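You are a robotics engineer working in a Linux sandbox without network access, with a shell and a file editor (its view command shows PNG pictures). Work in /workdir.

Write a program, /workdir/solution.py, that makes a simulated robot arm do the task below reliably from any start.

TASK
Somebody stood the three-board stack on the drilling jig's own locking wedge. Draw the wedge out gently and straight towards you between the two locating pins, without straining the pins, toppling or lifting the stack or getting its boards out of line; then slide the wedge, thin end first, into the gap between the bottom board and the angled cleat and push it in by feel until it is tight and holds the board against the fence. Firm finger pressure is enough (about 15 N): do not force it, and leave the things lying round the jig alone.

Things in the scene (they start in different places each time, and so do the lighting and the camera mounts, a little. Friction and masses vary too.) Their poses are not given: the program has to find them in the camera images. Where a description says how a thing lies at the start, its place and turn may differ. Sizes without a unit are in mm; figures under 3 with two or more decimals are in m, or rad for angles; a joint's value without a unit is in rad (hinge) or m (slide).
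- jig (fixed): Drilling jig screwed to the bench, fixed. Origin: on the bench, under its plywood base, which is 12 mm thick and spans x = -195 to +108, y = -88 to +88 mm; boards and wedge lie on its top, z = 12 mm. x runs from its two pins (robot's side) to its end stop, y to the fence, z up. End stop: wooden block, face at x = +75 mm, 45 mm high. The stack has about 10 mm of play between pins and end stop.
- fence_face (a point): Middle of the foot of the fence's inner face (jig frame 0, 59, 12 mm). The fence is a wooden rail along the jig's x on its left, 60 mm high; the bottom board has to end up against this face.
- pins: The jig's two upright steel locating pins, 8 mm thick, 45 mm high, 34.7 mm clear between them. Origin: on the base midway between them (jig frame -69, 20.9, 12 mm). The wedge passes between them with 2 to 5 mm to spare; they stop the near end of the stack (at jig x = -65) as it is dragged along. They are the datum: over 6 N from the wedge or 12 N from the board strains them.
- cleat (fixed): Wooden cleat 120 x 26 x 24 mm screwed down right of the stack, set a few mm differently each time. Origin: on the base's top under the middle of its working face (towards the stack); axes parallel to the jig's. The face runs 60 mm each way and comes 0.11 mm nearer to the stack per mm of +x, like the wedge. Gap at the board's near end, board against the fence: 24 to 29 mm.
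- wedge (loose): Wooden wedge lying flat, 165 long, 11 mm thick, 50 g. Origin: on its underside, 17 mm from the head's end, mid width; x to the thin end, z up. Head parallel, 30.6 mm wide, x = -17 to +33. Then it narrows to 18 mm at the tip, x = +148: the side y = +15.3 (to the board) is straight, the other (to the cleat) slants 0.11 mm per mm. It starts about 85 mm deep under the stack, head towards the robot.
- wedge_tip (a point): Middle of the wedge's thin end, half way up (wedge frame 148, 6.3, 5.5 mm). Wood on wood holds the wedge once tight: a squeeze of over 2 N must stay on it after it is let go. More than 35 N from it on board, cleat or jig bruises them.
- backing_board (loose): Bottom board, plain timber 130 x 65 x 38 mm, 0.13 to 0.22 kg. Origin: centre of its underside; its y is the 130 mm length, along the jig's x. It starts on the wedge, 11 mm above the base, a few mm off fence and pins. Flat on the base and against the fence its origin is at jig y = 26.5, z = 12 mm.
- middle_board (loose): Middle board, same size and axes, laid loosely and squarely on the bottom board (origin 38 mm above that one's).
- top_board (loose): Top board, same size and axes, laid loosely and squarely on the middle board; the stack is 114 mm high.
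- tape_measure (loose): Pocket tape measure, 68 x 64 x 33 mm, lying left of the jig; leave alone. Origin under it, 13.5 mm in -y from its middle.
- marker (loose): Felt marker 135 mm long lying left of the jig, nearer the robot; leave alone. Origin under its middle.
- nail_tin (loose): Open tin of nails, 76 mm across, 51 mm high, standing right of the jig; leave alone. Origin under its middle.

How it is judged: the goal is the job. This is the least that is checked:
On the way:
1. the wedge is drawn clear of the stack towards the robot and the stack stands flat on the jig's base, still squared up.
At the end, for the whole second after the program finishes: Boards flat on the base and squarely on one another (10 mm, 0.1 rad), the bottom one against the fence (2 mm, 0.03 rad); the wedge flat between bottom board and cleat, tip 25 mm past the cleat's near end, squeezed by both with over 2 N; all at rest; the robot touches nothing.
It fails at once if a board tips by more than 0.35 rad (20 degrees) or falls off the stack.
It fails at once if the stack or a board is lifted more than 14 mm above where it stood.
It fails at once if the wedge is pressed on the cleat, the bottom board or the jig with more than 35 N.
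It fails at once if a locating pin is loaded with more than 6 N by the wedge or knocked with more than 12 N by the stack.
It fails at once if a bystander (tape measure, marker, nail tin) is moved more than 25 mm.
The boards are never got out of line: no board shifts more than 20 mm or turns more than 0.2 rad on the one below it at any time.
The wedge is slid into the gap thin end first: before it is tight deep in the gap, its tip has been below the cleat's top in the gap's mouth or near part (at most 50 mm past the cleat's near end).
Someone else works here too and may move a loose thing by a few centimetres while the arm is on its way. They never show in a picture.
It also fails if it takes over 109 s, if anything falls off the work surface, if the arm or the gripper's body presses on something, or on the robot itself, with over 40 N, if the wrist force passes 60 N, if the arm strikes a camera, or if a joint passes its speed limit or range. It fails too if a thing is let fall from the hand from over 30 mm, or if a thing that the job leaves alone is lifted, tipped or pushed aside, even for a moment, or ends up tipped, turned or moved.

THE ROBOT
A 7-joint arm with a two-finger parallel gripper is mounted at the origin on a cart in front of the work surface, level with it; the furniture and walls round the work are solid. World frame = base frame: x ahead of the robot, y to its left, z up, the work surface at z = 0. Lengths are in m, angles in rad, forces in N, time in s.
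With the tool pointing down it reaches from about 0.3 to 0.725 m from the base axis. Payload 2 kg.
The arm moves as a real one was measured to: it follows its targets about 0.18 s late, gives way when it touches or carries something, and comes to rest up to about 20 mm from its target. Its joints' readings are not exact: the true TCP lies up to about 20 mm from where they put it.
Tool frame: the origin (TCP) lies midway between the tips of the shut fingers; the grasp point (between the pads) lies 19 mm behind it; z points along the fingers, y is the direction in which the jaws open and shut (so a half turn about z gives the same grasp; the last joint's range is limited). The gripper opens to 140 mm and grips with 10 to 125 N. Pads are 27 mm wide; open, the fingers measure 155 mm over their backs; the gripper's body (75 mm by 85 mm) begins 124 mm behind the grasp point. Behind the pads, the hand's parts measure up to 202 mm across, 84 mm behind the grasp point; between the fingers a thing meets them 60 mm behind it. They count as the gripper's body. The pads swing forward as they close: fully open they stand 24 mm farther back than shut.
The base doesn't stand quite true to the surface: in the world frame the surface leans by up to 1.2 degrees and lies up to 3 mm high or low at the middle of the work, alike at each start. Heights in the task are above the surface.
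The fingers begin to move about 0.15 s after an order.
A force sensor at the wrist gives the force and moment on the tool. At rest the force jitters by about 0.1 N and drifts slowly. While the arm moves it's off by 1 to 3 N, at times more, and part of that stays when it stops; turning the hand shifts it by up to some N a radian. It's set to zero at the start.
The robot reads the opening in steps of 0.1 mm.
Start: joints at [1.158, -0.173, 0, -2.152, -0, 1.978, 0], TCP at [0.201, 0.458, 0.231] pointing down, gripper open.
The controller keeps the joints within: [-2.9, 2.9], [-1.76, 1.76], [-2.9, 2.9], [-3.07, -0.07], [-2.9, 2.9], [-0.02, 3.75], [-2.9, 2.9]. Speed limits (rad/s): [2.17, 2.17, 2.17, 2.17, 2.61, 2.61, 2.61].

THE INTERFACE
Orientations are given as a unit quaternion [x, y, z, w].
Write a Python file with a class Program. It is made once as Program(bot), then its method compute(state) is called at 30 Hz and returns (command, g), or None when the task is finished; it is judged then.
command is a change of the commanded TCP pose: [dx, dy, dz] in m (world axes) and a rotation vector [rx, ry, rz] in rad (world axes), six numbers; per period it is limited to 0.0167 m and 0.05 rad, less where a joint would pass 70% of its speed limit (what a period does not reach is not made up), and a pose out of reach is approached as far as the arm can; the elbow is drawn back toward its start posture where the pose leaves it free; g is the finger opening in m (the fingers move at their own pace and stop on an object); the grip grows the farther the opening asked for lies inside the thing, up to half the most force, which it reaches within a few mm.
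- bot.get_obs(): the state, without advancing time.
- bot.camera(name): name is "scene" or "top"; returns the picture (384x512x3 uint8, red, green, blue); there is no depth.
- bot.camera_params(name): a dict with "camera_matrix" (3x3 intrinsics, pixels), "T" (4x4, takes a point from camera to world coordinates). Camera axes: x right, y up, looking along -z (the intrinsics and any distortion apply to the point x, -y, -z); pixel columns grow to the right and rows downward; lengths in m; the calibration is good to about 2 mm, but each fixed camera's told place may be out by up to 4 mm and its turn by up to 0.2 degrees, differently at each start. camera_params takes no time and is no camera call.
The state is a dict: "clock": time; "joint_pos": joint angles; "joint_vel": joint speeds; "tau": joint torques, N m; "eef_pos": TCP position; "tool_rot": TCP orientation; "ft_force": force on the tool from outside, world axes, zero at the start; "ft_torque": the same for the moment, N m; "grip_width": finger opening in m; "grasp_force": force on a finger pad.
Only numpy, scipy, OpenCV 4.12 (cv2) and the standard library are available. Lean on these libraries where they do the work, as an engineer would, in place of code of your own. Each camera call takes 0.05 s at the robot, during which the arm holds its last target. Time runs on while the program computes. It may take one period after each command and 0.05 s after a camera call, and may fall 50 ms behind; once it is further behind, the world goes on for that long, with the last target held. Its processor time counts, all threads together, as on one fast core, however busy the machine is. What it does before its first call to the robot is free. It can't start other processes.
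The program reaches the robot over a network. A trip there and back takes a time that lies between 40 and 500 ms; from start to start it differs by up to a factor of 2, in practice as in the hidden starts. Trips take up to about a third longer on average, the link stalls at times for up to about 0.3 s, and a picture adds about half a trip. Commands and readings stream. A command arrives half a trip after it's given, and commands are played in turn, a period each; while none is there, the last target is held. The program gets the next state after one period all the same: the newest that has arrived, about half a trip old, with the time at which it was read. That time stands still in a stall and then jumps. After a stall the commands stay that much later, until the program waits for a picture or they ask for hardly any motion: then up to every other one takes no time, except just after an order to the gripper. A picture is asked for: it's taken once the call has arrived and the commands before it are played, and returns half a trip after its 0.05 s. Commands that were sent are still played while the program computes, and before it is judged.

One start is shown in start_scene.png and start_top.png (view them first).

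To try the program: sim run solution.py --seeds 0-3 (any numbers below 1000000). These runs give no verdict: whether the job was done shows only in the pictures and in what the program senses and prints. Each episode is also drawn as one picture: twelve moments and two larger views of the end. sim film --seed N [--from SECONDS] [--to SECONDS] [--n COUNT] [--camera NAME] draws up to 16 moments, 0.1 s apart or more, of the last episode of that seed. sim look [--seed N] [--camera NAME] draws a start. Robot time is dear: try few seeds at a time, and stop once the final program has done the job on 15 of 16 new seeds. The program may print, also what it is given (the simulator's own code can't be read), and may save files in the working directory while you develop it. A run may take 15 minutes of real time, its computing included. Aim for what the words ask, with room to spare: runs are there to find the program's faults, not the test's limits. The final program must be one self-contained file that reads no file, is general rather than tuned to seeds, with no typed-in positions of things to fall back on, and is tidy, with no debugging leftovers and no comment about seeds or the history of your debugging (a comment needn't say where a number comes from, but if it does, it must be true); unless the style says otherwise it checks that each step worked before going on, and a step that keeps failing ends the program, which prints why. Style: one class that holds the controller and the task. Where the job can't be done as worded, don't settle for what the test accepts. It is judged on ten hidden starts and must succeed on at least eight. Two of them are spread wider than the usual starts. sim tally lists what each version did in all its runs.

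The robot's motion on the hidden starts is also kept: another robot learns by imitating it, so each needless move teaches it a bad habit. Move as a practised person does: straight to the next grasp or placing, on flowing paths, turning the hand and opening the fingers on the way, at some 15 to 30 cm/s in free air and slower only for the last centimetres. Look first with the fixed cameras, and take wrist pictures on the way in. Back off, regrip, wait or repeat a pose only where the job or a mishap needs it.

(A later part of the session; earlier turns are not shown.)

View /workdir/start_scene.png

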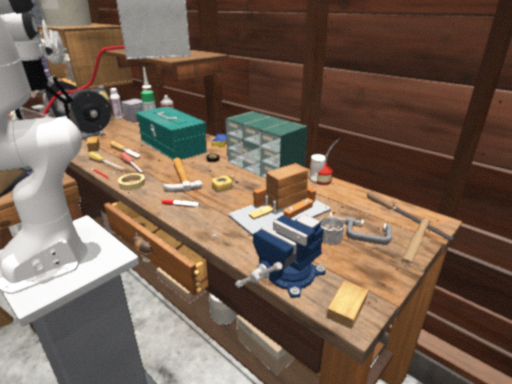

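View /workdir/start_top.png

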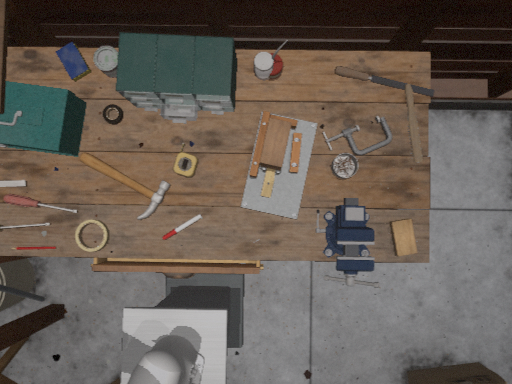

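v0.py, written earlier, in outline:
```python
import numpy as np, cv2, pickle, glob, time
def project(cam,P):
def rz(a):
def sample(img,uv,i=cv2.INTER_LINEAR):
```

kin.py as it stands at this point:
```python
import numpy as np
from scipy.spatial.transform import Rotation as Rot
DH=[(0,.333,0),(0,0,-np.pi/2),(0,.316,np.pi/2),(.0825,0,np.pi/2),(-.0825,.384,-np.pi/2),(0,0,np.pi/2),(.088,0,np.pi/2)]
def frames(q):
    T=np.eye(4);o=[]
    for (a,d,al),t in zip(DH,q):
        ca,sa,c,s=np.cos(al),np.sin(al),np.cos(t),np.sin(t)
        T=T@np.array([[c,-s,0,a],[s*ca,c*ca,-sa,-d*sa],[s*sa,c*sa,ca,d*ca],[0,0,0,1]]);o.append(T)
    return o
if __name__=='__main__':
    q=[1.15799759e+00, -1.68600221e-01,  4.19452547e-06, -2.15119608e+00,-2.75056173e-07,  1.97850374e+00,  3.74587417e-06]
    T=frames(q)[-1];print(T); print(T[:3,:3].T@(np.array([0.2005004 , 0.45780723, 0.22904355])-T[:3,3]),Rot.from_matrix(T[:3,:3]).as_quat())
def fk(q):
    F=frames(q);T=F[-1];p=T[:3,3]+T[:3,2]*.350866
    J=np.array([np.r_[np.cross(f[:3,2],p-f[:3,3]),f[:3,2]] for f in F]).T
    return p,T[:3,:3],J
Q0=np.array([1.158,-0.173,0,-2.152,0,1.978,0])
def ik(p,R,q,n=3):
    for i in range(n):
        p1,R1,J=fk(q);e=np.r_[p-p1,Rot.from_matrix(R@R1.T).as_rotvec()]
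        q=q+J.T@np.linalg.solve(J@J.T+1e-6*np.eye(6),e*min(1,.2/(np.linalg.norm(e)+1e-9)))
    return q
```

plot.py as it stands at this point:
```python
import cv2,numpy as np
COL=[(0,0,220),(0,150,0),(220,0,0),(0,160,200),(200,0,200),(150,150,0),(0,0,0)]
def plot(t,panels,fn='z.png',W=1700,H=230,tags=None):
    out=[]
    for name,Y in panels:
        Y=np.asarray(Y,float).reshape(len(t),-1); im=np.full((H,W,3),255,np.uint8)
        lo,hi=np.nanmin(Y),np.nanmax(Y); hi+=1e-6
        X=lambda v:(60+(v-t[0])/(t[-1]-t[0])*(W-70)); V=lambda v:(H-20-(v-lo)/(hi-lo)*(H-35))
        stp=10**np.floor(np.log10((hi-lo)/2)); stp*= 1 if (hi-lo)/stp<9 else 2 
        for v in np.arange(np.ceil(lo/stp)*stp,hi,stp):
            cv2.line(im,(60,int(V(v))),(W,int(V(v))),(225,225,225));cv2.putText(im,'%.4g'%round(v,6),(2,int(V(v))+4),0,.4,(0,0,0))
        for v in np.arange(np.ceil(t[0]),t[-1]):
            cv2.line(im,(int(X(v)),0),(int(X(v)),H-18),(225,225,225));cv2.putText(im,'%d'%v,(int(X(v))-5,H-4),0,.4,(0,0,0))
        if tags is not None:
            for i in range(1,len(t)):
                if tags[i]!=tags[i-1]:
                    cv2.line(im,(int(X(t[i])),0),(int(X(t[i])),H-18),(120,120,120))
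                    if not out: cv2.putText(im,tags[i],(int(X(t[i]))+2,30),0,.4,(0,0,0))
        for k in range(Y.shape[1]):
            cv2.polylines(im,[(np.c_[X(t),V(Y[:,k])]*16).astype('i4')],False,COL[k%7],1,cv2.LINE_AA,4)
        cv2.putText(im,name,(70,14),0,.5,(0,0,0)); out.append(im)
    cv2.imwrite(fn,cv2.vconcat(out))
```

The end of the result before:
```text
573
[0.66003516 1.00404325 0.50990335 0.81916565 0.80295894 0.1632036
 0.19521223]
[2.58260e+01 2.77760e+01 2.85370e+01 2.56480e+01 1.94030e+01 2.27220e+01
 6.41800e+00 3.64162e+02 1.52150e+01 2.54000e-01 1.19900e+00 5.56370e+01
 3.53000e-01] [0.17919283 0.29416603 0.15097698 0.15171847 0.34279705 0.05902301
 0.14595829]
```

```bash
cd /workdir; cat >> a4.py <<'E'
e0=e.copy();Jp=np.linalg.pinv(J)
def res2(x):
    global e
    e=e0+np.einsum('nij,nj->ni',Jp,x[13:].reshape(2,6)[kk]*1e-3);return res(x)
x0=np.r_[40,30,50,25,35,25,10,400,15,.244,1,37,2.,np.zeros(12)];print(res2(x0).reshape(-1,7).std(0))
s=least_squares(res2,x0,x_scale=np.abs(x0)+(x0==0),loss='soft_l1',f_scale=.05);np.set_printoptions(suppress=True);print(s.x.round(3),res2(s.x).reshape(-1,7).std(0))
r=res2(s.x).reshape(-1,7)
plot(np.arange(len(r))/20,[('r%d'%j,r[:,j]) for j in range(7)],H=150)
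E
python a4.py
```

View /workdir/z.png

```text
573
[0.66003516 1.00404325 0.50990335 0.81916565 0.80295894 0.1632036
 0.19521223]
[2.58260e+01 2.77760e+01 2.85370e+01 2.56480e+01 1.94030e+01 2.27220e+01
 6.41800e+00 3.64162e+02 1.52150e+01 2.54000e-01 1.19900e+00 5.56370e+01
 3.53000e-01] [0.17919283 0.29416603 0.15097698 0.15171847 0.34279705 0.05902301
 0.14595829]
[0.40495017 0.43233032 0.27409474 0.26414595 0.77966264 0.0793615
 0.20114197]
[ 28.609  29.576  38.319  28.091  27.055  22.497   9.362 336.618  15.162
   0.256   1.443  49.357   0.515   0.855  -0.531   1.282  -3.804  -7.078
  -3.772  -0.754  -0.761   1.374  -2.157  -3.133  -3.169] [0.17100202 0.27113396 0.11451684 0.13656695 0.33479539 0.04934506
 0.09958744]
```

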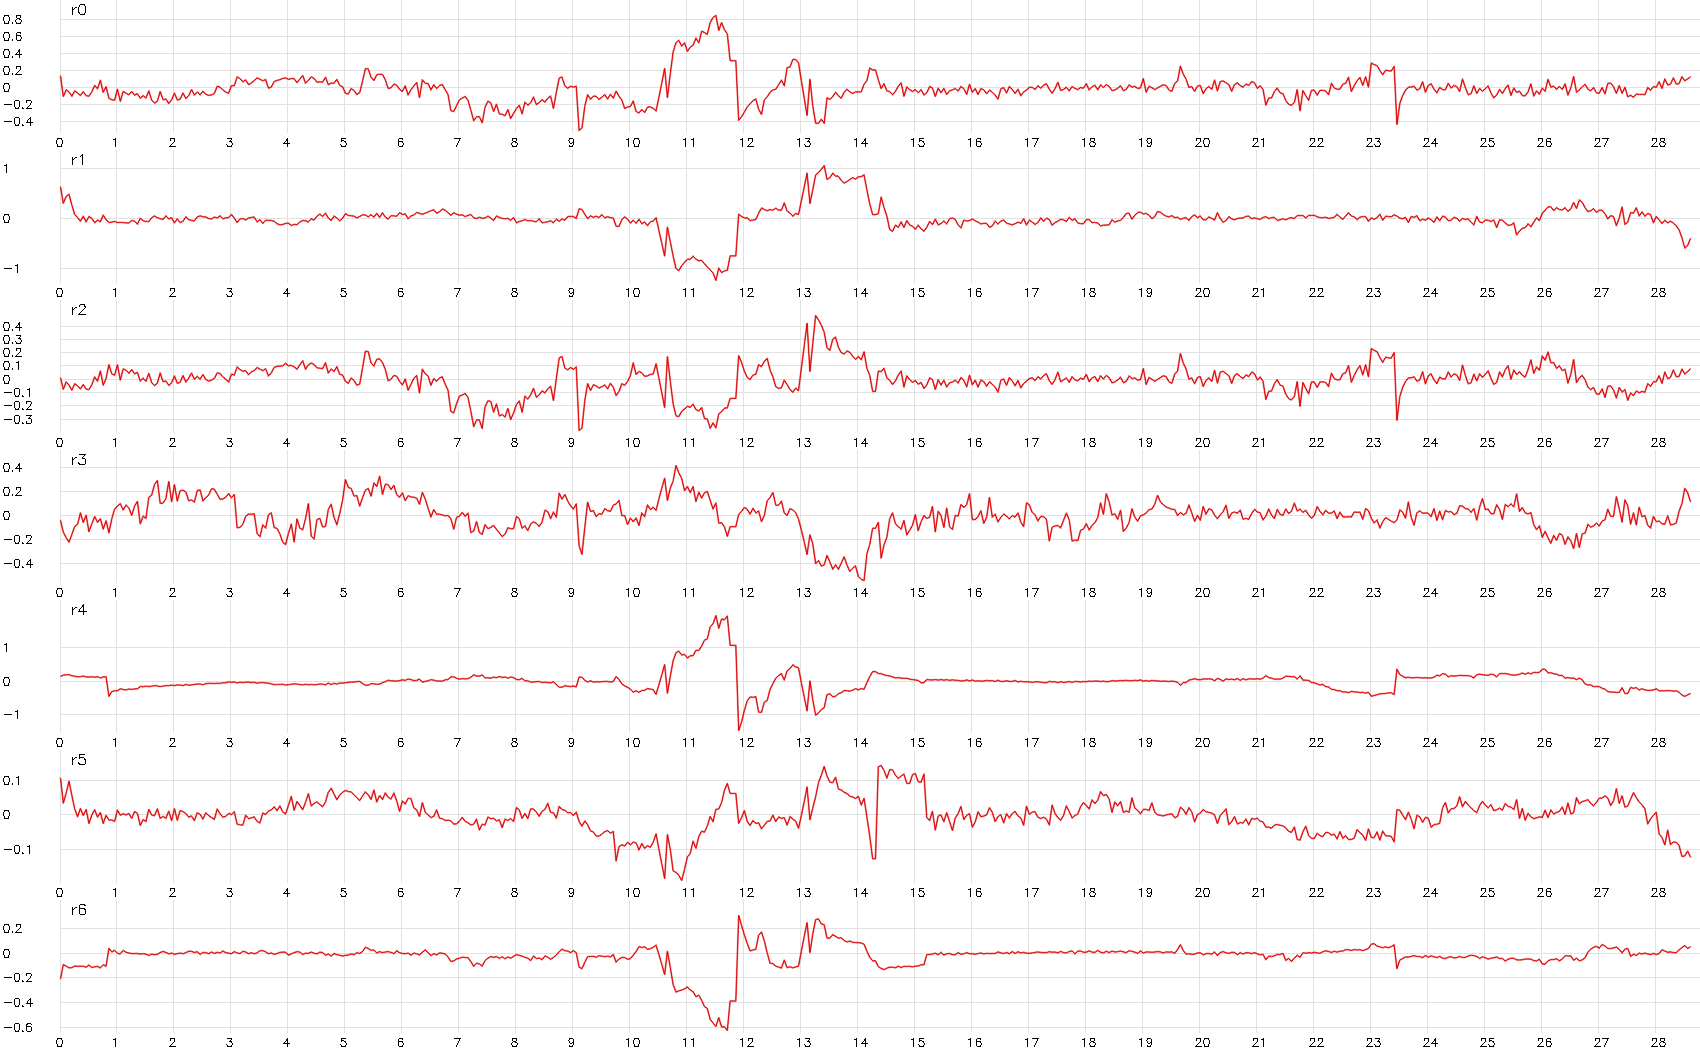

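```bash
cd /workdir; cat > a5.py <<'E'
from v0 import *
o=[];o2=[]
for f in sorted(glob.glob('data/p*.pkl')):
    d=pickle.load(open(f,'rb'));b=coarse(d['top'],d['top_p'])
    P=np.array([[-.17,-.06,.012],[-.16,-.03,.012],[-.17,.06,.012],[-.1,-.06,.012]])@rz(b[3]).T+[b[1],b[2],0]
    for c,oo in (('top',o),('scene',o2)):
        im=d[c].astype('f4');g=sample(im,project(d[c+'_p'],P)[None])[0].mean(0)
        s=im[...,0]-im[...,2]*g[0]/g[2]
        u=project(d[c+'_p'],np.array([-.05,0,.03])@rz(b[3]).T+[b[1],b[2],0]).astype(int)
        s=np.clip(s*2+40,0,255).astype('u1')[u[1]-45:u[1]+45,u[0]-45:u[0]+45]
        oo.append(cv2.resize(s,None,fx=5,fy=5,interpolation=cv2.INTER_NEAREST))
cv2.imwrite('z.png',cv2.vconcat([cv2.hconcat(o[:4]),cv2.hconcat(o[4:8]),cv2.hconcat(o2[:4])]))
E
python a5.py
```

View /workdir/z.png

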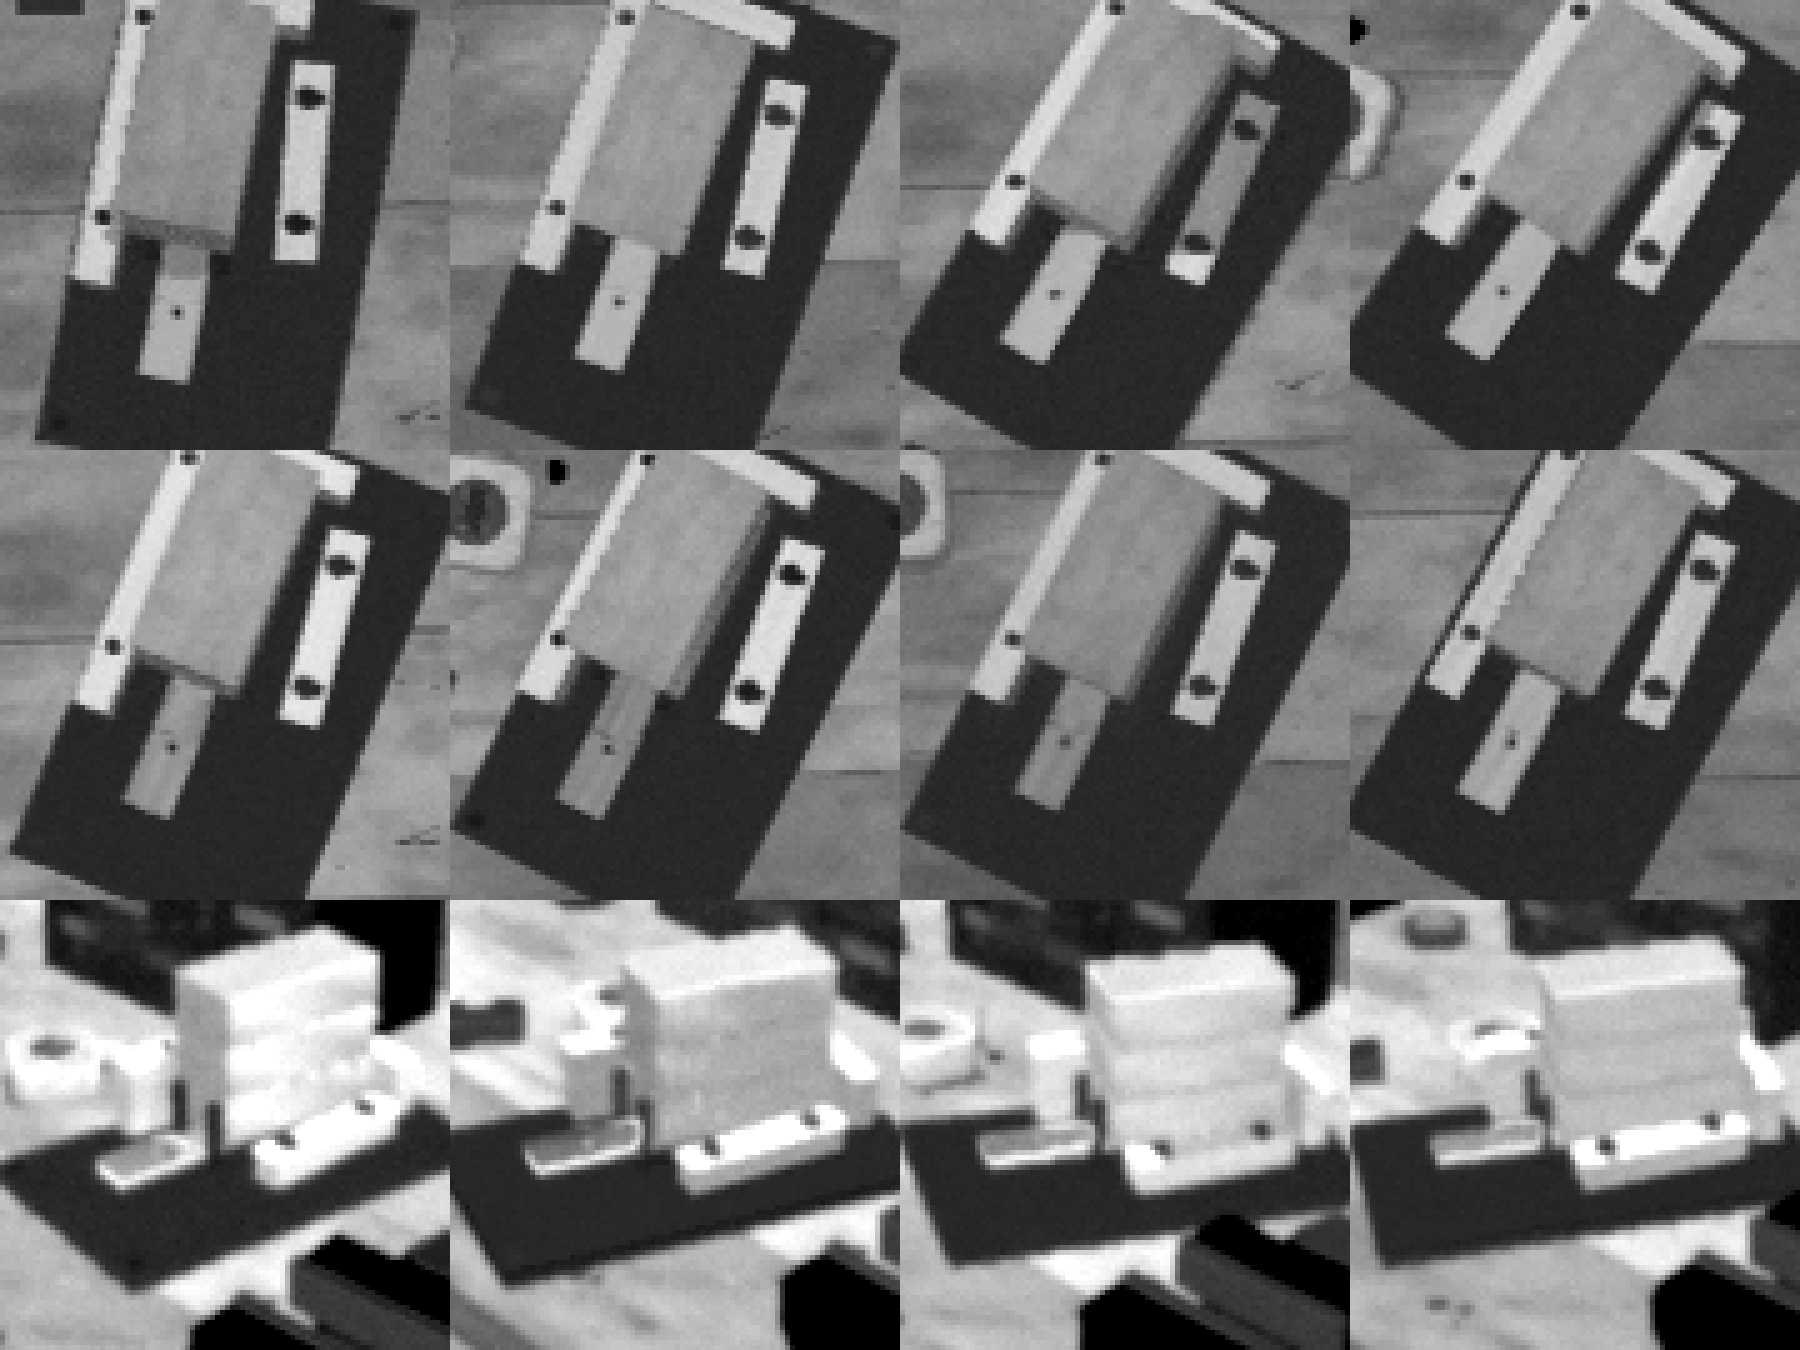

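```bash
cd /workdir; cat > a6.py <<'E'
import pickle,glob
from kin import *
from plot import plot
np.set_printoptions(suppress=True,precision=3,linewidth=150)
X=[];y=[]
for k,f in enumerate(sorted(glob.glob('data/e1_*'))):
    d=pickle.load(open(f,'rb'));L=d['log'];A=lambda k:np.array([l[k] for l in L])
    t=A('clock');q=A('joint_pos');v=A('joint_vel')
    for i in range(30,400):
        n=np.linalg.svd(fk(q[i])[2])[2][-1];n*=np.sign(n[2])
        if i%30==0:print(t[i].round(1),q[i],n,(n@v[i]).round(3))
        X.append(n*(Q0-q[i]));y.append(n@v[i])
X=np.array(X);y=np.array(y);w=np.linalg.lstsq(X,y,rcond=None)[0];print(w,y.std(),(y-X@w).std())
plot(np.arange(len(y))/30,[('',np.c_[y,X@w])],H=400)
E
python a6.py
cat > vis.py <<'E'
from v0 import *
from scipy.spatial.transform import Rotation as Rot
def box(x0,x1,y0,y1): return np.array([[x0,y0],[x1,y0],[x1,y1],[x0,y1]])*1e-3
BASE=(box(-195,108,-88,88),0,.012)
FENCE=(box(-100,100,59,81),.012,.072)
STOP=(box(75,95,-27,59),.012,.057)
CLEAT=(box(-60,60,-26,0),.012,.036)
STACK=(box(-65,65,-32.5,32.5),.012,.126)
WEDGE=(np.array([[-17,-15.3],[33,-15.3],[148,-2.7],[148,15.3],[-17,15.3]])*1e-3,.012,.023)
def place(P,pose):
    return P@rz(pose[2]).T+[pose[0],pose[1],pose[3] if len(pose)>3 else 0]
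def outline(shape,step=.004):
    poly,z0,z1=shape;P=[];N=[]
    for a,b in zip(poly,np.roll(poly,-1,0)):
        L=np.linalg.norm(b-a);s=np.linspace(.004,L-.004,max(2,int(L/step)))
        P.append(a+np.outer(s,(b-a)/L));N.append(np.tile((b-a)/L,(len(s),1)))
    P,N=np.vstack(P),np.vstack(N);o=np.ones((len(P),1))
    return np.c_[P,o*z0],np.c_[P,o*z1],np.c_[N,0*o]
def corners(shape):
    poly,z0,z1=shape;return np.array([[*p,z] for p in poly for z in (z0,z1)])
def inside(hull,uv,margin):
    h=cv2.convexHull(hull.astype('f4'))[:,0];e=np.roll(h,-1,0)-h;n=np.c_[e[:,1],-e[:,0]]/np.linalg.norm(e,axis=1)[:,None]
    return (uv@n.T-(h*n).sum(1)).max(1)<margin
def edges(sig,uv,n,side,reach):
    s=np.arange(-reach-1,reach+1.01,.25);tan=n[:,::-1]*[1,-1]
    def prof(c): return sum(sample(sig,(c+k*tan)[:,None]+s[:,None]*n[:,None],cv2.INTER_CUBIC) for k in (-.7,0,.7))/3
    p=.45*prof(uv)+.55*prof(uv-side[:,None]*n)
    g=p[:,:-6]-p[:,6:];k=g[:,1:-1].argmax(1)+1;i=np.arange(len(g))
    a,b,c=g[i,k-1],g[i,k],g[i,k+1]
    off=s[k+3]+.25*np.clip(.5*(a-c)/np.minimum(a-2*b+c,-1e-6),-1,1)
    return off,(b>=a)&(b>=c),b
def fit(sig,pix,shape,x0,sigma,others=(),keep=None,reaches=(3,2,1.5),dbg=None,minc=10):
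    """pix(P,x)->pixels"""
    lo,hi,tan=outline(shape)
    if keep is not None: m=keep(lo);lo,hi,tan=lo[m],hi[m],tan[m]
    x=np.array(x0,float);sigma=np.array(sigma)
    for reach in reaches:
        ul,uh=pix(lo,x),pix(hi,x);t=pix(hi+tan*1e-3,x)-uh
        n=np.c_[-t[:,1],t[:,0]]/np.linalg.norm(t,axis=1)[:,None]
        w=((ul-uh)*n).sum(1);P=np.where(w[:,None]>0,lo,hi);uv=pix(P,x)
        side=np.where((w>0)&(w<2.5),w,0)*(shape is not BASE)
        off,ok,c=edges(sig,uv,n,side,reach);ok&=c>minc
        for h in others: ok&=~inside(h,uv,1.5)
        J=np.stack([((pix(P,x+d*.01)-uv)*n).sum(1)*100 for d in np.diag(sigma)],1)[ok];r=off[ok]
        d=np.zeros(len(x))
        for sc in (1.5,.7,.35,.3):
            wt=1/(1+((r-J@d)/(sc*reach/1.5))**2)**2/.3**2
            d=np.linalg.solve(J.T@(J*wt[:,None])+np.eye(len(x)),J.T@(wt*r)+(x0-x)/sigma)
        x+=d*sigma
    res=r-J@d
    if dbg is not None: dbg.append((uv[ok]+n[ok]*off[ok,None],res,P[ok],n[ok]))
    return x,(np.abs(res)<.6).sum(),np.median(res),np.median(np.abs(res))
def wood(img,pix):
    im=img.astype('f4');X,Y=np.meshgrid(np.linspace(-.18,.09,20),np.linspace(-.078,-.066,3))
    g=np.median(sample(im,pix(np.stack([X,Y,0*X+.012],-1))).reshape(-1,3),0)
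    return im[...,0]-im[...,2]*g[0]/g[2]
if __name__=='__main__':
  np.set_printoptions(suppress=True,precision=2,linewidth=170)
  O=[];O2=[]
  for f in sorted(glob.glob('data/p*.pkl')):
    d=pickle.load(open(f,'rb'));b=np.array(coarse(d['top'],d['top_p'])[1:]);cam=d['top_p'];t=time.time()
    sig=wood(d['top'],lambda P:project(cam,place(P,b)));dbg=[]
    px=lambda P,x:project(cam,place(P,x))
    jig,*q=fit(-sig,px,BASE,np.r_[b,0],[.01,.01,.05,.01],[px(corners(FENCE),b)],dbg=dbg);print('jig',jig*1e3,np.array(q))
    pj=lambda P,x:project(cam,place(place(P,x),jig))
    hull=lambda s,x:pj(corners(s),x)
    st=np.array([.003,.023,0,.011])
    for name,sh,x0,sg,oth in (('cleat',CLEAT,[.003,-.026,.1096],[.005,.005,.05],[]),('wedge',WEDGE,[-.128,.02,0],[.005,.005,.05],[hull(STACK,st)]),('stack',STACK,st,[.005,.005,.05,1e-5],[hull(FENCE,[0,0,0]),hull(STOP,[0,0,0]),hull(WEDGE,[-.128,.02,0])]),('fence',FENCE,[0,0,0],[.005,.005,.01],[hull(STACK,st),hull(STOP,[0,0,0])])):
        x,*q=fit(sig,pj,sh,x0,sg,oth,dbg=dbg);print('   ',name,x*1e3,np.array(q))
    def show(sig,dbg,u,O):
        im=cv2.cvtColor(cv2.resize(np.clip(sig*1.5+40,0,255).astype('u1')[u[1]-57:u[1]+57,u[0]-57:u[0]+57],None,fx=4,fy=4,interpolation=cv2.INTER_NEAREST),8)
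        for uv,res,*_ in dbg:
            for p,r in zip(uv,res):cv2.circle(im,tuple(((p-u+57.5)*4).astype(int)),1,(0,255,0) if abs(r)<.4 else (0,0,255),-1)
        O.append(im)
    show(sig,dbg,px(np.array([-.04,0,0]),b).astype(int),O)
    c2=d['scene_p'];ps=lambda P,x:project(c2,place(P,jig+[0,0,x[2],0]))+x[:2];z=np.zeros(3)
    sig=wood(d['scene'],lambda P:ps(P,z));dbg=[]
    x,*q=fit(-sig,ps,BASE,z,[3,3,.02],[ps(corners(FENCE),z),ps(place(corners(STACK),st),z),ps(corners(STOP),z)],reaches=(5,2.5,1.5),dbg=dbg);print('    scene',x*[1,1,1e3],np.array(q),time.time()-t)
    show(sig,dbg,ps(np.array([-.04,0,0]),z).astype(int),O2)
  cv2.imwrite('z2.png',cv2.vconcat([cv2.hconcat(O[:4]),cv2.hconcat(O[4:8]),cv2.hconcat(O2[4:8])]))
E
python vis.py
```

View /workdir/z2.png

```text
1.7 [ 1.132 -0.192 -0.022 -2.189 -0.     1.979  0.03 ] [-0.716  0.003  0.675 -0.     0.14   0.    -0.111] 0.022
2.7 [ 0.69  -0.553 -0.236 -2.529 -0.128  1.979  0.278] [-0.662  0.081  0.587 -0.01   0.344  0.043 -0.3  ] 0.159
3.7 [ 0.228 -0.355 -0.399 -2.384 -0.157  2.048  0.398] [-0.687  0.098  0.631 -0.009  0.268  0.038 -0.217] 0.192
4.8 [ 0.092 -0.234 -0.314 -2.37  -0.098  2.143  0.4  ] [-0.698  0.052  0.671 -0.004  0.194  0.015 -0.151] 0.147
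5.8 [ 0.    -0.023 -0.238 -2.458 -0.034  2.421  0.357] [-0.706  0.004  0.707 -0.     0.025  0.001 -0.018] 0.112
7.6 [-0.069 -0.023 -0.169 -2.458 -0.031  2.423  0.354] [-0.706  0.003  0.707 -0.     0.025  0.    -0.018] 0.054
8.6 [-0.183 -0.138 -0.043 -2.73  -0.328  2.828  0.622] [-0.65  -0.     0.693 -0.015  0.252  0.03  -0.18 ] 0.141
9.6 [-0.282 -0.169  0.041 -2.791 -0.455  2.909  0.736] [-0.608 -0.013  0.671 -0.027  0.341  0.049 -0.244] 0.027
11.4 [-0.296 -0.189  0.063 -2.813 -0.455  2.911  0.739] [-0.588 -0.016  0.661 -0.03   0.376  0.053 -0.269] 0.018
12.4 [-0.298 -0.232  0.079 -2.856 -0.455  2.911  0.75 ] [-0.544 -0.021  0.635 -0.035  0.443  0.061 -0.314] 0.006
13.3 [-0.298 -0.255  0.086 -2.877 -0.451  2.911  0.752] [-0.519 -0.024  0.621 -0.037  0.475  0.064 -0.336] 0.005
14.4 [-0.313 -0.254  0.087 -2.869 -0.451  2.916  0.752] [-0.519 -0.024  0.619 -0.037  0.477  0.064 -0.338] 0.015
15.4 [-0.33  -0.217  0.093 -2.83  -0.451  2.916  0.752] [-0.558 -0.022  0.642 -0.033  0.424  0.058 -0.302] 0.008
1.5 [ 1.11  -0.225 -0.044 -2.224 -0.002  1.979  0.01 ] [-0.714  0.007  0.668 -0.     0.161  0.    -0.13 ] 0.027
2.4 [ 0.596 -0.525 -0.356 -2.496 -0.183  1.982  0.043] [-0.662  0.12   0.585 -0.014  0.339  0.06  -0.293] 0.162
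3.4 [ 0.216 -0.101 -0.523 -2.141 -0.062  2.05  -0.042] [-0.713  0.041  0.69  -0.001  0.091  0.005 -0.069] 0.207
4.5 [ 0.05   0.017 -0.379 -2.15  -0.007  2.162 -0.069] [-0.706 -0.005  0.708  0.    -0.016 -0.     0.011] 0.192
5.5 [-0.072  0.176 -0.258 -2.205  0.044  2.36  -0.103] [-0.686 -0.032  0.694 -0.001 -0.178  0.005  0.126] 0.128
7.0 [-0.148  0.176 -0.182 -2.206  0.044  2.372 -0.103] [-0.686 -0.022  0.694 -0.001 -0.177  0.005  0.125] 0.082
8.0 [-0.2    0.031 -0.128 -2.567  0.097  2.902 -0.165] [-0.71  -0.003  0.699 -0.001 -0.074  0.002  0.054] 0.03
9.0 [-0.228  0.017 -0.098 -2.598  0.121  2.94  -0.186] [-0.71  -0.001  0.703 -0.001 -0.044  0.002  0.032] 0.038
10.5 [-0.25  -0.005 -0.077 -2.627  0.123  2.947 -0.19 ] [-0.706  0.     0.708  0.     0.014 -0.    -0.011] 0.016
11.5 [-0.261 -0.043 -0.068 -2.674  0.126  2.956 -0.196] [-0.689  0.003  0.71   0.003  0.118 -0.004 -0.087] 0.009
12.5 [-0.265 -0.059 -0.065 -2.693  0.128  2.96  -0.198] [-0.677  0.004  0.707  0.004  0.165 -0.006 -0.121] 0.004
13.5 [-0.269 -0.058 -0.058 -2.679  0.128  2.961 -0.198] [-0.678  0.003  0.707  0.004  0.161 -0.006 -0.118] 0.007
14.5 [-0.277 -0.023 -0.048 -2.64   0.128  2.961 -0.198] [-0.699  0.001  0.71   0.002  0.064 -0.002 -0.047] 0.013
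[ 0.017  0.49   0.703 10.829  1.152 -1.13   0.131] 0.07688150922603142 0.02320504512206665
jig [ 657.74 -229.44 -221.87    1.04] [178.     0.01   0.09]
    cleat [ -0.57 -25.41 111.06] [72.   -0.06  0.13]
    wedge [-126.3    19.05    0.45] [44.    0.05  0.08]
    stack [ 2.89 21.58  3.26 11.  ] [37.   -0.02  0.16]
    fence [-2.66 -1.25  5.01] [62.    0.01  0.12]
    scene [2.07 0.5  2.12] [158.     0.01   0.11] 0.051985740661621094
jig [ 531.08 -211.47 -359.37    2.69] [177.     0.02   0.08]
    cleat [ -1.59 -25.39 112.39] [72.   -0.25  0.25]
    wedge [-125.06   19.44    4.33] [42.   -0.02  0.04]
    stack [ 2.37 20.83  4.1  11.  ] [37.   -0.    0.07]
    fence [ 2.74 -1.2  -0.26] [61.   -0.01  0.12]
    scene [-0.79  0.58 -1.2 ] [153.    -0.01   0.1 ] 0.03540754318237305
jig [ 640.45 -257.43 -550.5     3.4 ] [178.     0.03   0.13]
    cleat [  0.45 -23.38 112.46] [72.   -0.11  0.13]
    wedge [-129.27   20.77    3.71] [46.    0.07  0.07]
    stack [ 4.01 26.55  5.98 11.  ] [37.   -0.    0.06]
    fence [2.68 0.25 2.53] [62.   -0.01  0.05]
    scene [-1.26  1.83 -0.97] [123.    -0.01   0.16] 0.04322004318237305
jig [ 573.48 -208.8  -577.82    2.18] [179.     0.01   0.07]
    cleat [  1.35 -23.41 110.02] [70.   -0.03  0.12]
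    wedge [-126.71   21.03   -8.02] [44.    0.04  0.05]
    stack [ 5.59 23.98 -7.14 11.  ] [38.   -0.    0.06]
    fence [ 2.82 -0.58  2.27] [61.   -0.03  0.05]
    scene [-0.36  0.81  1.85] [133.     0.12   0.17] 0.04116940498352051
jig [ 639.43 -248.14 -411.     -3.08] [179.     0.01   0.07]
    cleat [ -0.13 -26.65 110.78] [72.   -0.18  0.18]
    wedge [-123.69   20.07   -9.4 ] [43.   -0.04  0.06]
    stack [ 6.53 21.73 -2.45 11.  ] [35.   -0.01  0.1 ]
    fence [-3.14 -0.93 -1.01] [61.   -0.02  0.07]
    scene [ 0.26 -0.79  1.41] [159.     0.02   0.14] 0.04906129837036133
jig [ 567.26 -141.59 -475.74   -1.15] [179.     0.01   0.07]
    cleat [ -1.7  -25.85 111.62] [72.   -0.09  0.1 ]
    wedge [-131.57   20.85   -0.12] [46.    0.02  0.04]
    stack [ 3.42 27.19  4.2  11.  ] [35.    0.01  0.04]
    fence [ 2.9  -1.26  2.22] [54.   -0.01  0.03]
    scene [ 0.05 -0.48 -2.6 ] [158.    -0.03   0.08] 0.048174381256103516
jig [ 559.24 -196.66 -437.47    3.63] [178.     0.01   0.05]
    cleat [  1.92 -24.86 110.8 ] [72.   -0.16  0.16]
    wedge [-125.27   19.09   17.62] [44.   -0.05  0.08]
    stack [ 1.53 26.95  8.41 11.  ] [36.   -0.    0.06]
    fence [ 2.69 -1.05  1.35] [55.    0.01  0.04]
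    scene [-0.51  0.2  -5.64] [160.     0.01   0.1 ] 0.0473179817199707
jig [ 571.37 -307.72 -511.37   -0.49] [177.     0.     0.06]
    cleat [  1.53 -24.53 111.29] [72.   -0.12  0.12]
    wedge [-127.76   19.62    6.08] [45.   -0.04  0.05]
    stack [ 3.84 23.11  0.14 11.  ] [36.   -0.    0.03]
    fence [-2.94 -1.32  0.27] [63.   -0.04  0.06]
    scene [-0.38  0.93 -6.24] [100.     0.1    0.16] 0.038105010986328125
```

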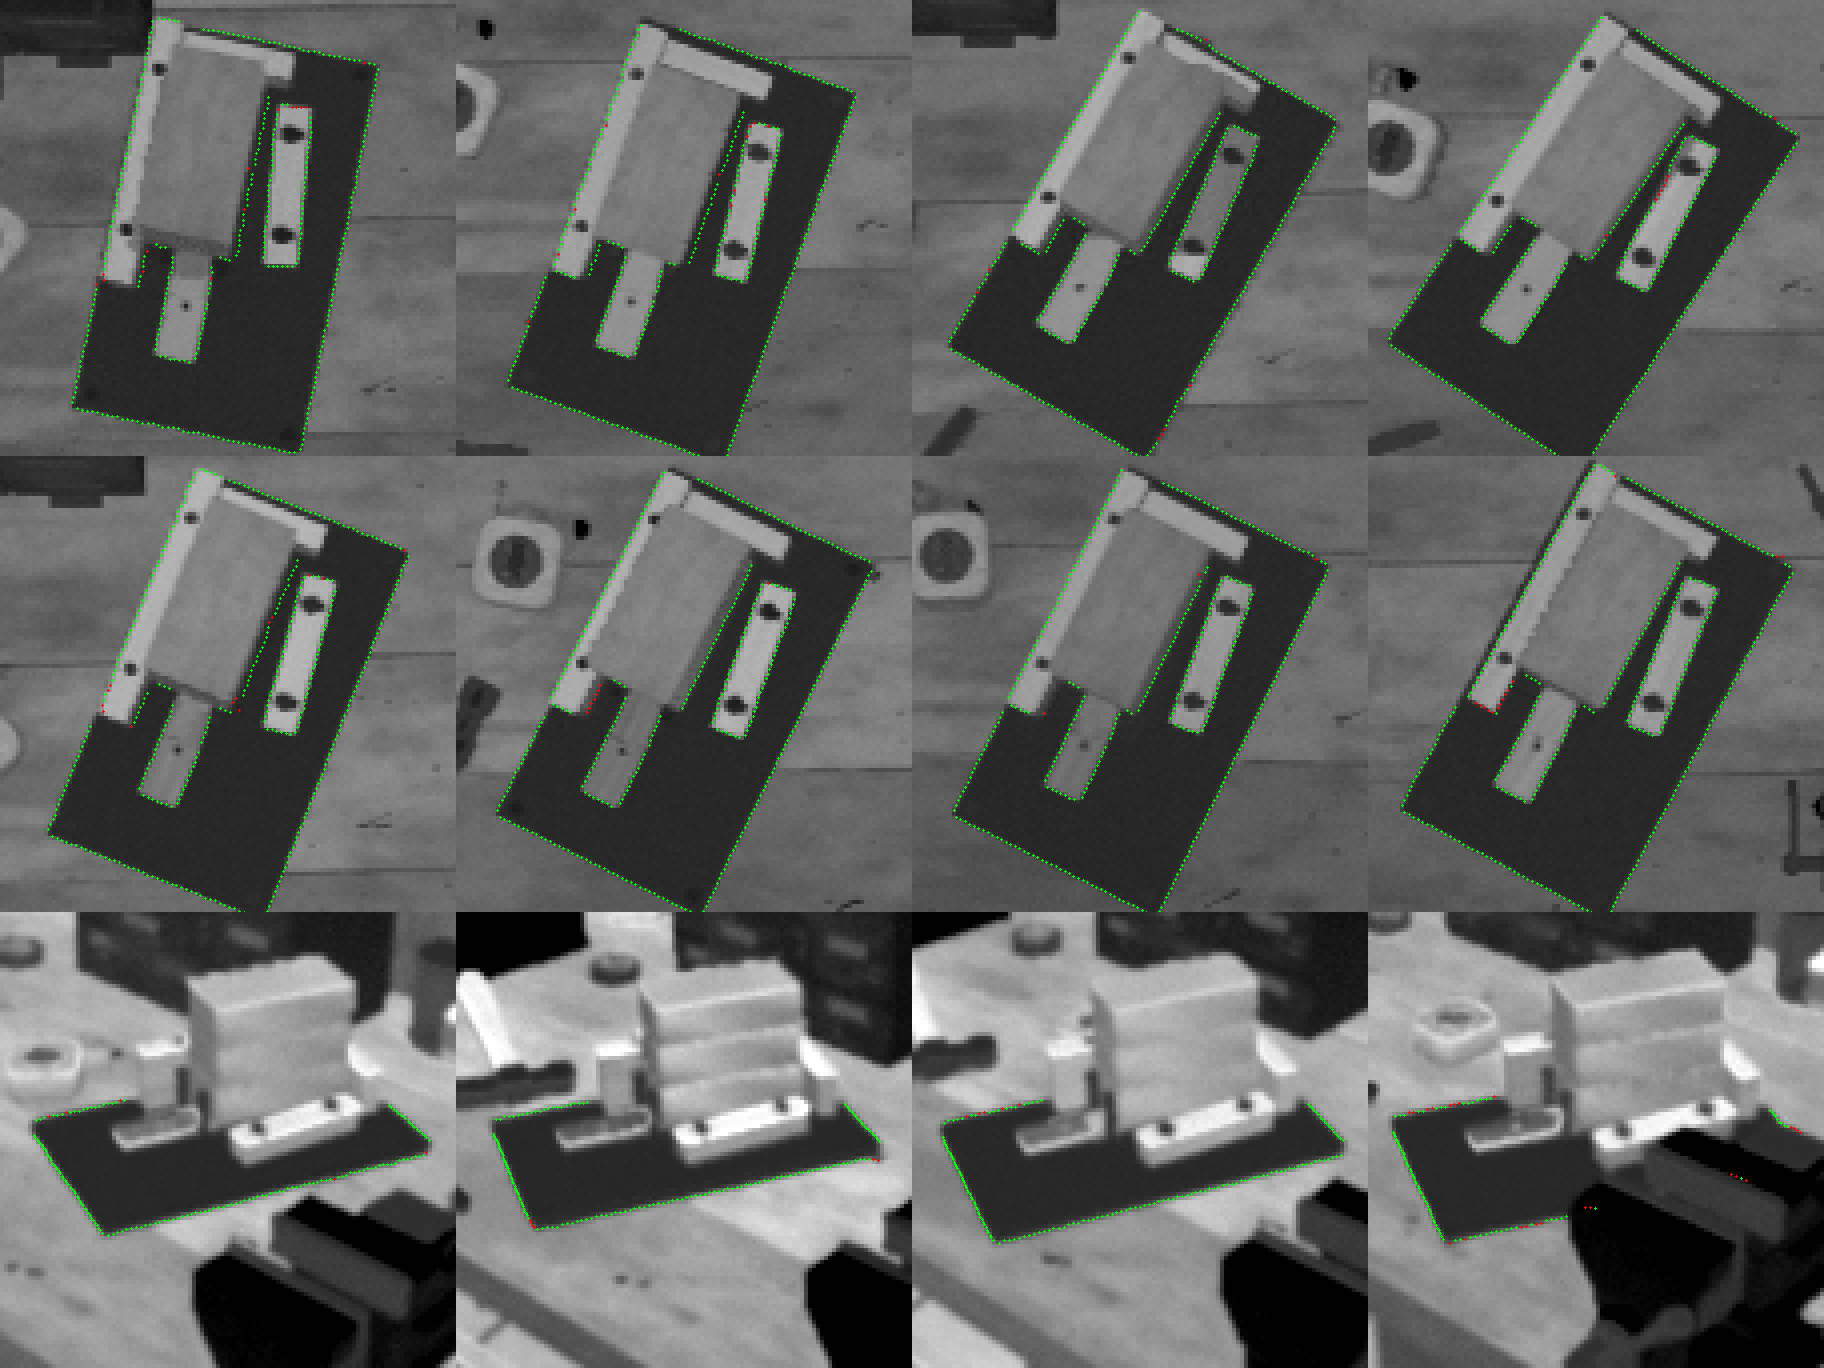

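```bash
cd /workdir; sed -i 's/FENCE=(box(-100,100/FENCE=(box(-103,103/' vis.py; cat > a7.py <<'E'
from vis import *
np.set_printoptions(suppress=True,precision=2,linewidth=170)
lean=np.zeros(2)
def W(P,j,l): return Rot.from_rotvec([l[0],l[1],0]).apply(P@rz(j[2]).T)+[j[0],j[1],j[3]]
for it in range(2):
  Ls=[];Fs=[]
  for f in sorted(glob.glob('data/p*.pkl')):
    d=pickle.load(open(f,'rb'));b=np.array(coarse(d['top'],d['top_p'])[1:]);cam=d['top_p']
    sig=wood(d['top'],lambda P:project(cam,place(P,b)))
    px=lambda P,x:project(cam,W(P,x,lean))
    jig,*q=fit(-sig,px,BASE,np.r_[b,0],[.01,.01,.05,.003],[px(corners(FENCE),np.r_[b,0])])
    pj=lambda P,x:px(place(P,x),jig);hull=lambda s,x:pj(corners(s),x);st=np.array([.003,.023,0,.011])
    s,*q=fit(sig,pj,STACK,st,[.005,.005,.05,1e-5],[hull(FENCE,[0,0,0]),hull(STOP,[0,0,0]),hull(WEDGE,[-.128,.02,0])])
    fe,*q=fit(sig,pj,FENCE,[0,0,0],[.005,.005,.01],[hull(STACK,st),hull(STOP,[0,0,0])])
    c2=d['scene_p'];ps=lambda P,x:project(c2,W(P,jig,x[2:]))+x[:2];z=np.zeros(4)
    sig=wood(d['scene'],lambda P:ps(P,z))
    x,*q=fit(-sig,ps,BASE,z,[3,3,.03,.03],[ps(corners(FENCE),z),ps(place(corners(STACK),st),z),ps(corners(STOP),z)],reaches=(5,2.5,1.5,1.5))
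    print(x*[1,1,1e3,1e3],q[0],'z',jig[3]*1e3,'stack',s*1e3,'fence',fe*1e3,'cam',(cam['T'][:3,3]-[*jig[:2],0])@rz(jig[2])*1e3);Ls.append(x[2:])
  lean=np.median(Ls,0);print(lean*1e3)
E
python a7.py
```

```text
Traceback (most recent call last):
  File "/workdir/a7.py", line 16, in <module>
    sig=wood(d['scene'],lambda P:ps(P,z))
  File "/workdir/vis.py", line 55, in wood
    g=np.median(sample(im,pix(np.stack([X,Y,0*X+.012],-1))).reshape(-1,3),0)
                          ~~~^^^^^^^^^^^^^^^^^^^^^^^^^^^^^
  File "/workdir/a7.py", line 16, in <lambda>
    sig=wood(d['scene'],lambda P:ps(P,z))
                                 ~~^^^^^
  File "/workdir/a7.py", line 15, in <lambda>
    c2=d['scene_p'];ps=lambda P,x:project(c2,W(P,jig,x[2:]))+x[:2];z=np.zeros(4)
                                             ~^^^^^^^^^^^^^
  File "/workdir/a7.py", line 4, in W
    def W(P,j,l): return Rot.from_rotvec([l[0],l[1],0]).apply(P@rz(j[2]).T)+[j[0],j[1],j[3]]
                         ~~~~~~~~~~~~~~~~~~~~~~~~~~~~~~~~~~~~^^^^^^^^^^^^^^
  File "scipy/spatial/transform/_rotation.pyx", line 2580, in scipy.spatial.transform._rotation.Rotation.apply
ValueError: Expected input of shape (3,) or (P, 3), got (3, 20, 3).
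```

```bash
cd /workdir; sed -i 's/return Rot.from_rotvec(\[l\[0\],l\[1\],0\]).apply(P@rz(j\[2\]).T)/return P@rz(j[2]).T@Rot.from_rotvec([l[0],l[1],0]).as_matrix().T/' a7.py; python a7.py
```

```text
[ 1.99  0.46  5.03 -0.48] 158 z 0.894425371276374 stack [ 2.9  21.6   3.33 11.  ] fence [-5.57 -1.28  5.61] cam [-183.15  -77.98 1414.88]
[-0.83  0.4   4.95 -2.33] 153 z 2.2839278981179416 stack [ 2.38 20.89  3.64 11.  ] fence [ 5.7  -1.17 -0.52] cam [ -43.29  -81.53 1436.77]
[-1.47  1.26 20.13 -9.7 ] 144 z 2.75205432678524 stack [ 4.02 26.58  5.76 11.  ] fence [5.65 0.32 2.25] cam [-157.8  -113.97 1441.41]
[ -0.45   0.37  16.01 -10.88] 149 z 1.8345430126129152 stack [ 5.6  24.01 -7.46 11.  ] fence [ 5.78 -0.54  1.82] cam [ -70.77  -99.84 1417.9 ]
[ 0.21 -0.73  5.9  -1.1 ] 159 z -2.7311786043754696 stack [ 6.52 21.71 -2.4  11.  ] fence [-6.12 -0.98 -0.81] cam [-153.65  -87.19 1412.34]
[ 0.03 -0.42  1.77  2.65] 158 z -1.0221405569579862 stack [ 3.42 27.18  4.13 11.  ] fence [ 5.88 -1.26  2.24] cam [ -58.22 -170.45 1441.71]
[-0.63 -0.06  9.72 -3.26] 159 z 3.2878503273209514 stack [ 1.53 26.96  8.91 11.  ] fence [ 5.64 -1.01  1.29] cam [ -64.76 -128.58 1440.98]
[-0.47  0.88 12.73 -3.61] 102 z -0.44813625282936376 stack [ 3.78 23.1   0.05 11.  ] fence [ 5.78 -1.32  0.06] cam [-119.56   -6.84 1411.2 ]
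[ 7.81 -2.8 ]
[ 2.    0.43  5.19 -0.59] 158 z 0.7738114411914908 stack [ 3.02 22.96  2.74 11.  ] fence [-5.68 -0.8   4.48] cam [-183.18  -78.04 1414.88]
[-0.82  0.42  4.97 -2.5 ] 153 z 2.319111339800685 stack [ 2.29 22.43  0.35 11.  ] fence [ 5.66 -0.7  -0.89] cam [ -43.3   -81.61 1436.77]
[-1.47  1.3  20.42 -9.62] 144 z 2.9350763014967503 stack [ 3.94 26.75  6.05 11.  ] fence [5.54 0.78 2.39] cam [-157.81 -113.96 1441.41]
[ -0.45   0.39  16.14 -10.88] 149 z 1.905356540571245 stack [ 5.46 23.36 -8.13 11.  ] fence [ 5.66 -0.05  2.27] cam [ -70.78  -99.85 1417.9 ]
[ 0.22 -0.72  5.91 -1.13] 159 z -2.744850915343675 stack [  6.31  23.26 -13.6   11.  ] fence [-6.29 -0.55 -1.13] cam [-153.67  -87.26 1412.34]
[ 0.03 -0.43  1.78  2.61] 158 z -1.0959947101351173 stack [ 3.16 27.35  3.94 11.  ] fence [ 5.81 -0.8   2.13] cam [ -58.24 -170.48 1441.71]
[-0.63 -0.07  9.6  -2.85] 159 z 3.2555300368403732 stack [ 1.48 27.15  9.16 11.  ] fence [ 5.62 -0.5   1.26] cam [ -64.77 -128.59 1440.98]
[-0.46  0.9  12.7  -3.97] 102 z -0.37492654115278506 stack [ 3.49 24.16 -0.19 11.  ] fence [ 5.72 -0.84 -0.04] cam [-119.56   -6.9  1411.2 ]
[ 7.76 -2.68]
```

```bash
cd /workdir; sed -i 's/FENCE=(box(-103,103/FENCE=(box(-97,97/' vis.py; cat > a8.py <<'E'
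from vis import *
from plot import plot
lean=np.array([.01,-.003])
def W(P,j,l): return P@rz(j[2]).T@Rot.from_rotvec([l[0],l[1],0]).as_matrix().T+[j[0],j[1],j[3]]
pan=[];ys=np.arange(-.03,.1,.0005)
for f in sorted(glob.glob('data/p*.pkl')):
    d=pickle.load(open(f,'rb'));b=np.array(coarse(d['top'],d['top_p'])[1:]);cam=d['top_p']
    sig=wood(d['top'],lambda P:project(cam,place(P,b)))
    px=lambda P,x:project(cam,W(P,x,lean))
    jig,*q=fit(-sig,px,BASE,np.r_[b,0],[.01,.01,.05,.003],[px(corners(FENCE),np.r_[b,0])])
    c=(cam['T'][:3,3]-[*jig[:2],0])@Rot.from_rotvec([*lean,0]).as_matrix()@rz(jig[2])
    X,Y=np.meshgrid(np.linspace(-.045,.0,40),ys);uv=px(np.stack([X,Y,0*X+.023],-1),jig)
    s=sample(sig,uv,cv2.INTER_CUBIC).mean(1);l=sample(d['top'].astype('f4').mean(2),uv,cv2.INTER_CUBIC).mean(1)
    pan.append(('camy %.0f; top-edge shift at y=-9: %.1f, at 56: %.1f'%(c[1]*1e3,(-.009-c[1])*114/(c[2]-.137),(.056-c[1])*114/(c[2]-.137)),np.c_[s,l*.6]))
plot(ys*200,pan,H=170)
E
python a8.py
```

View /workdir/z.png

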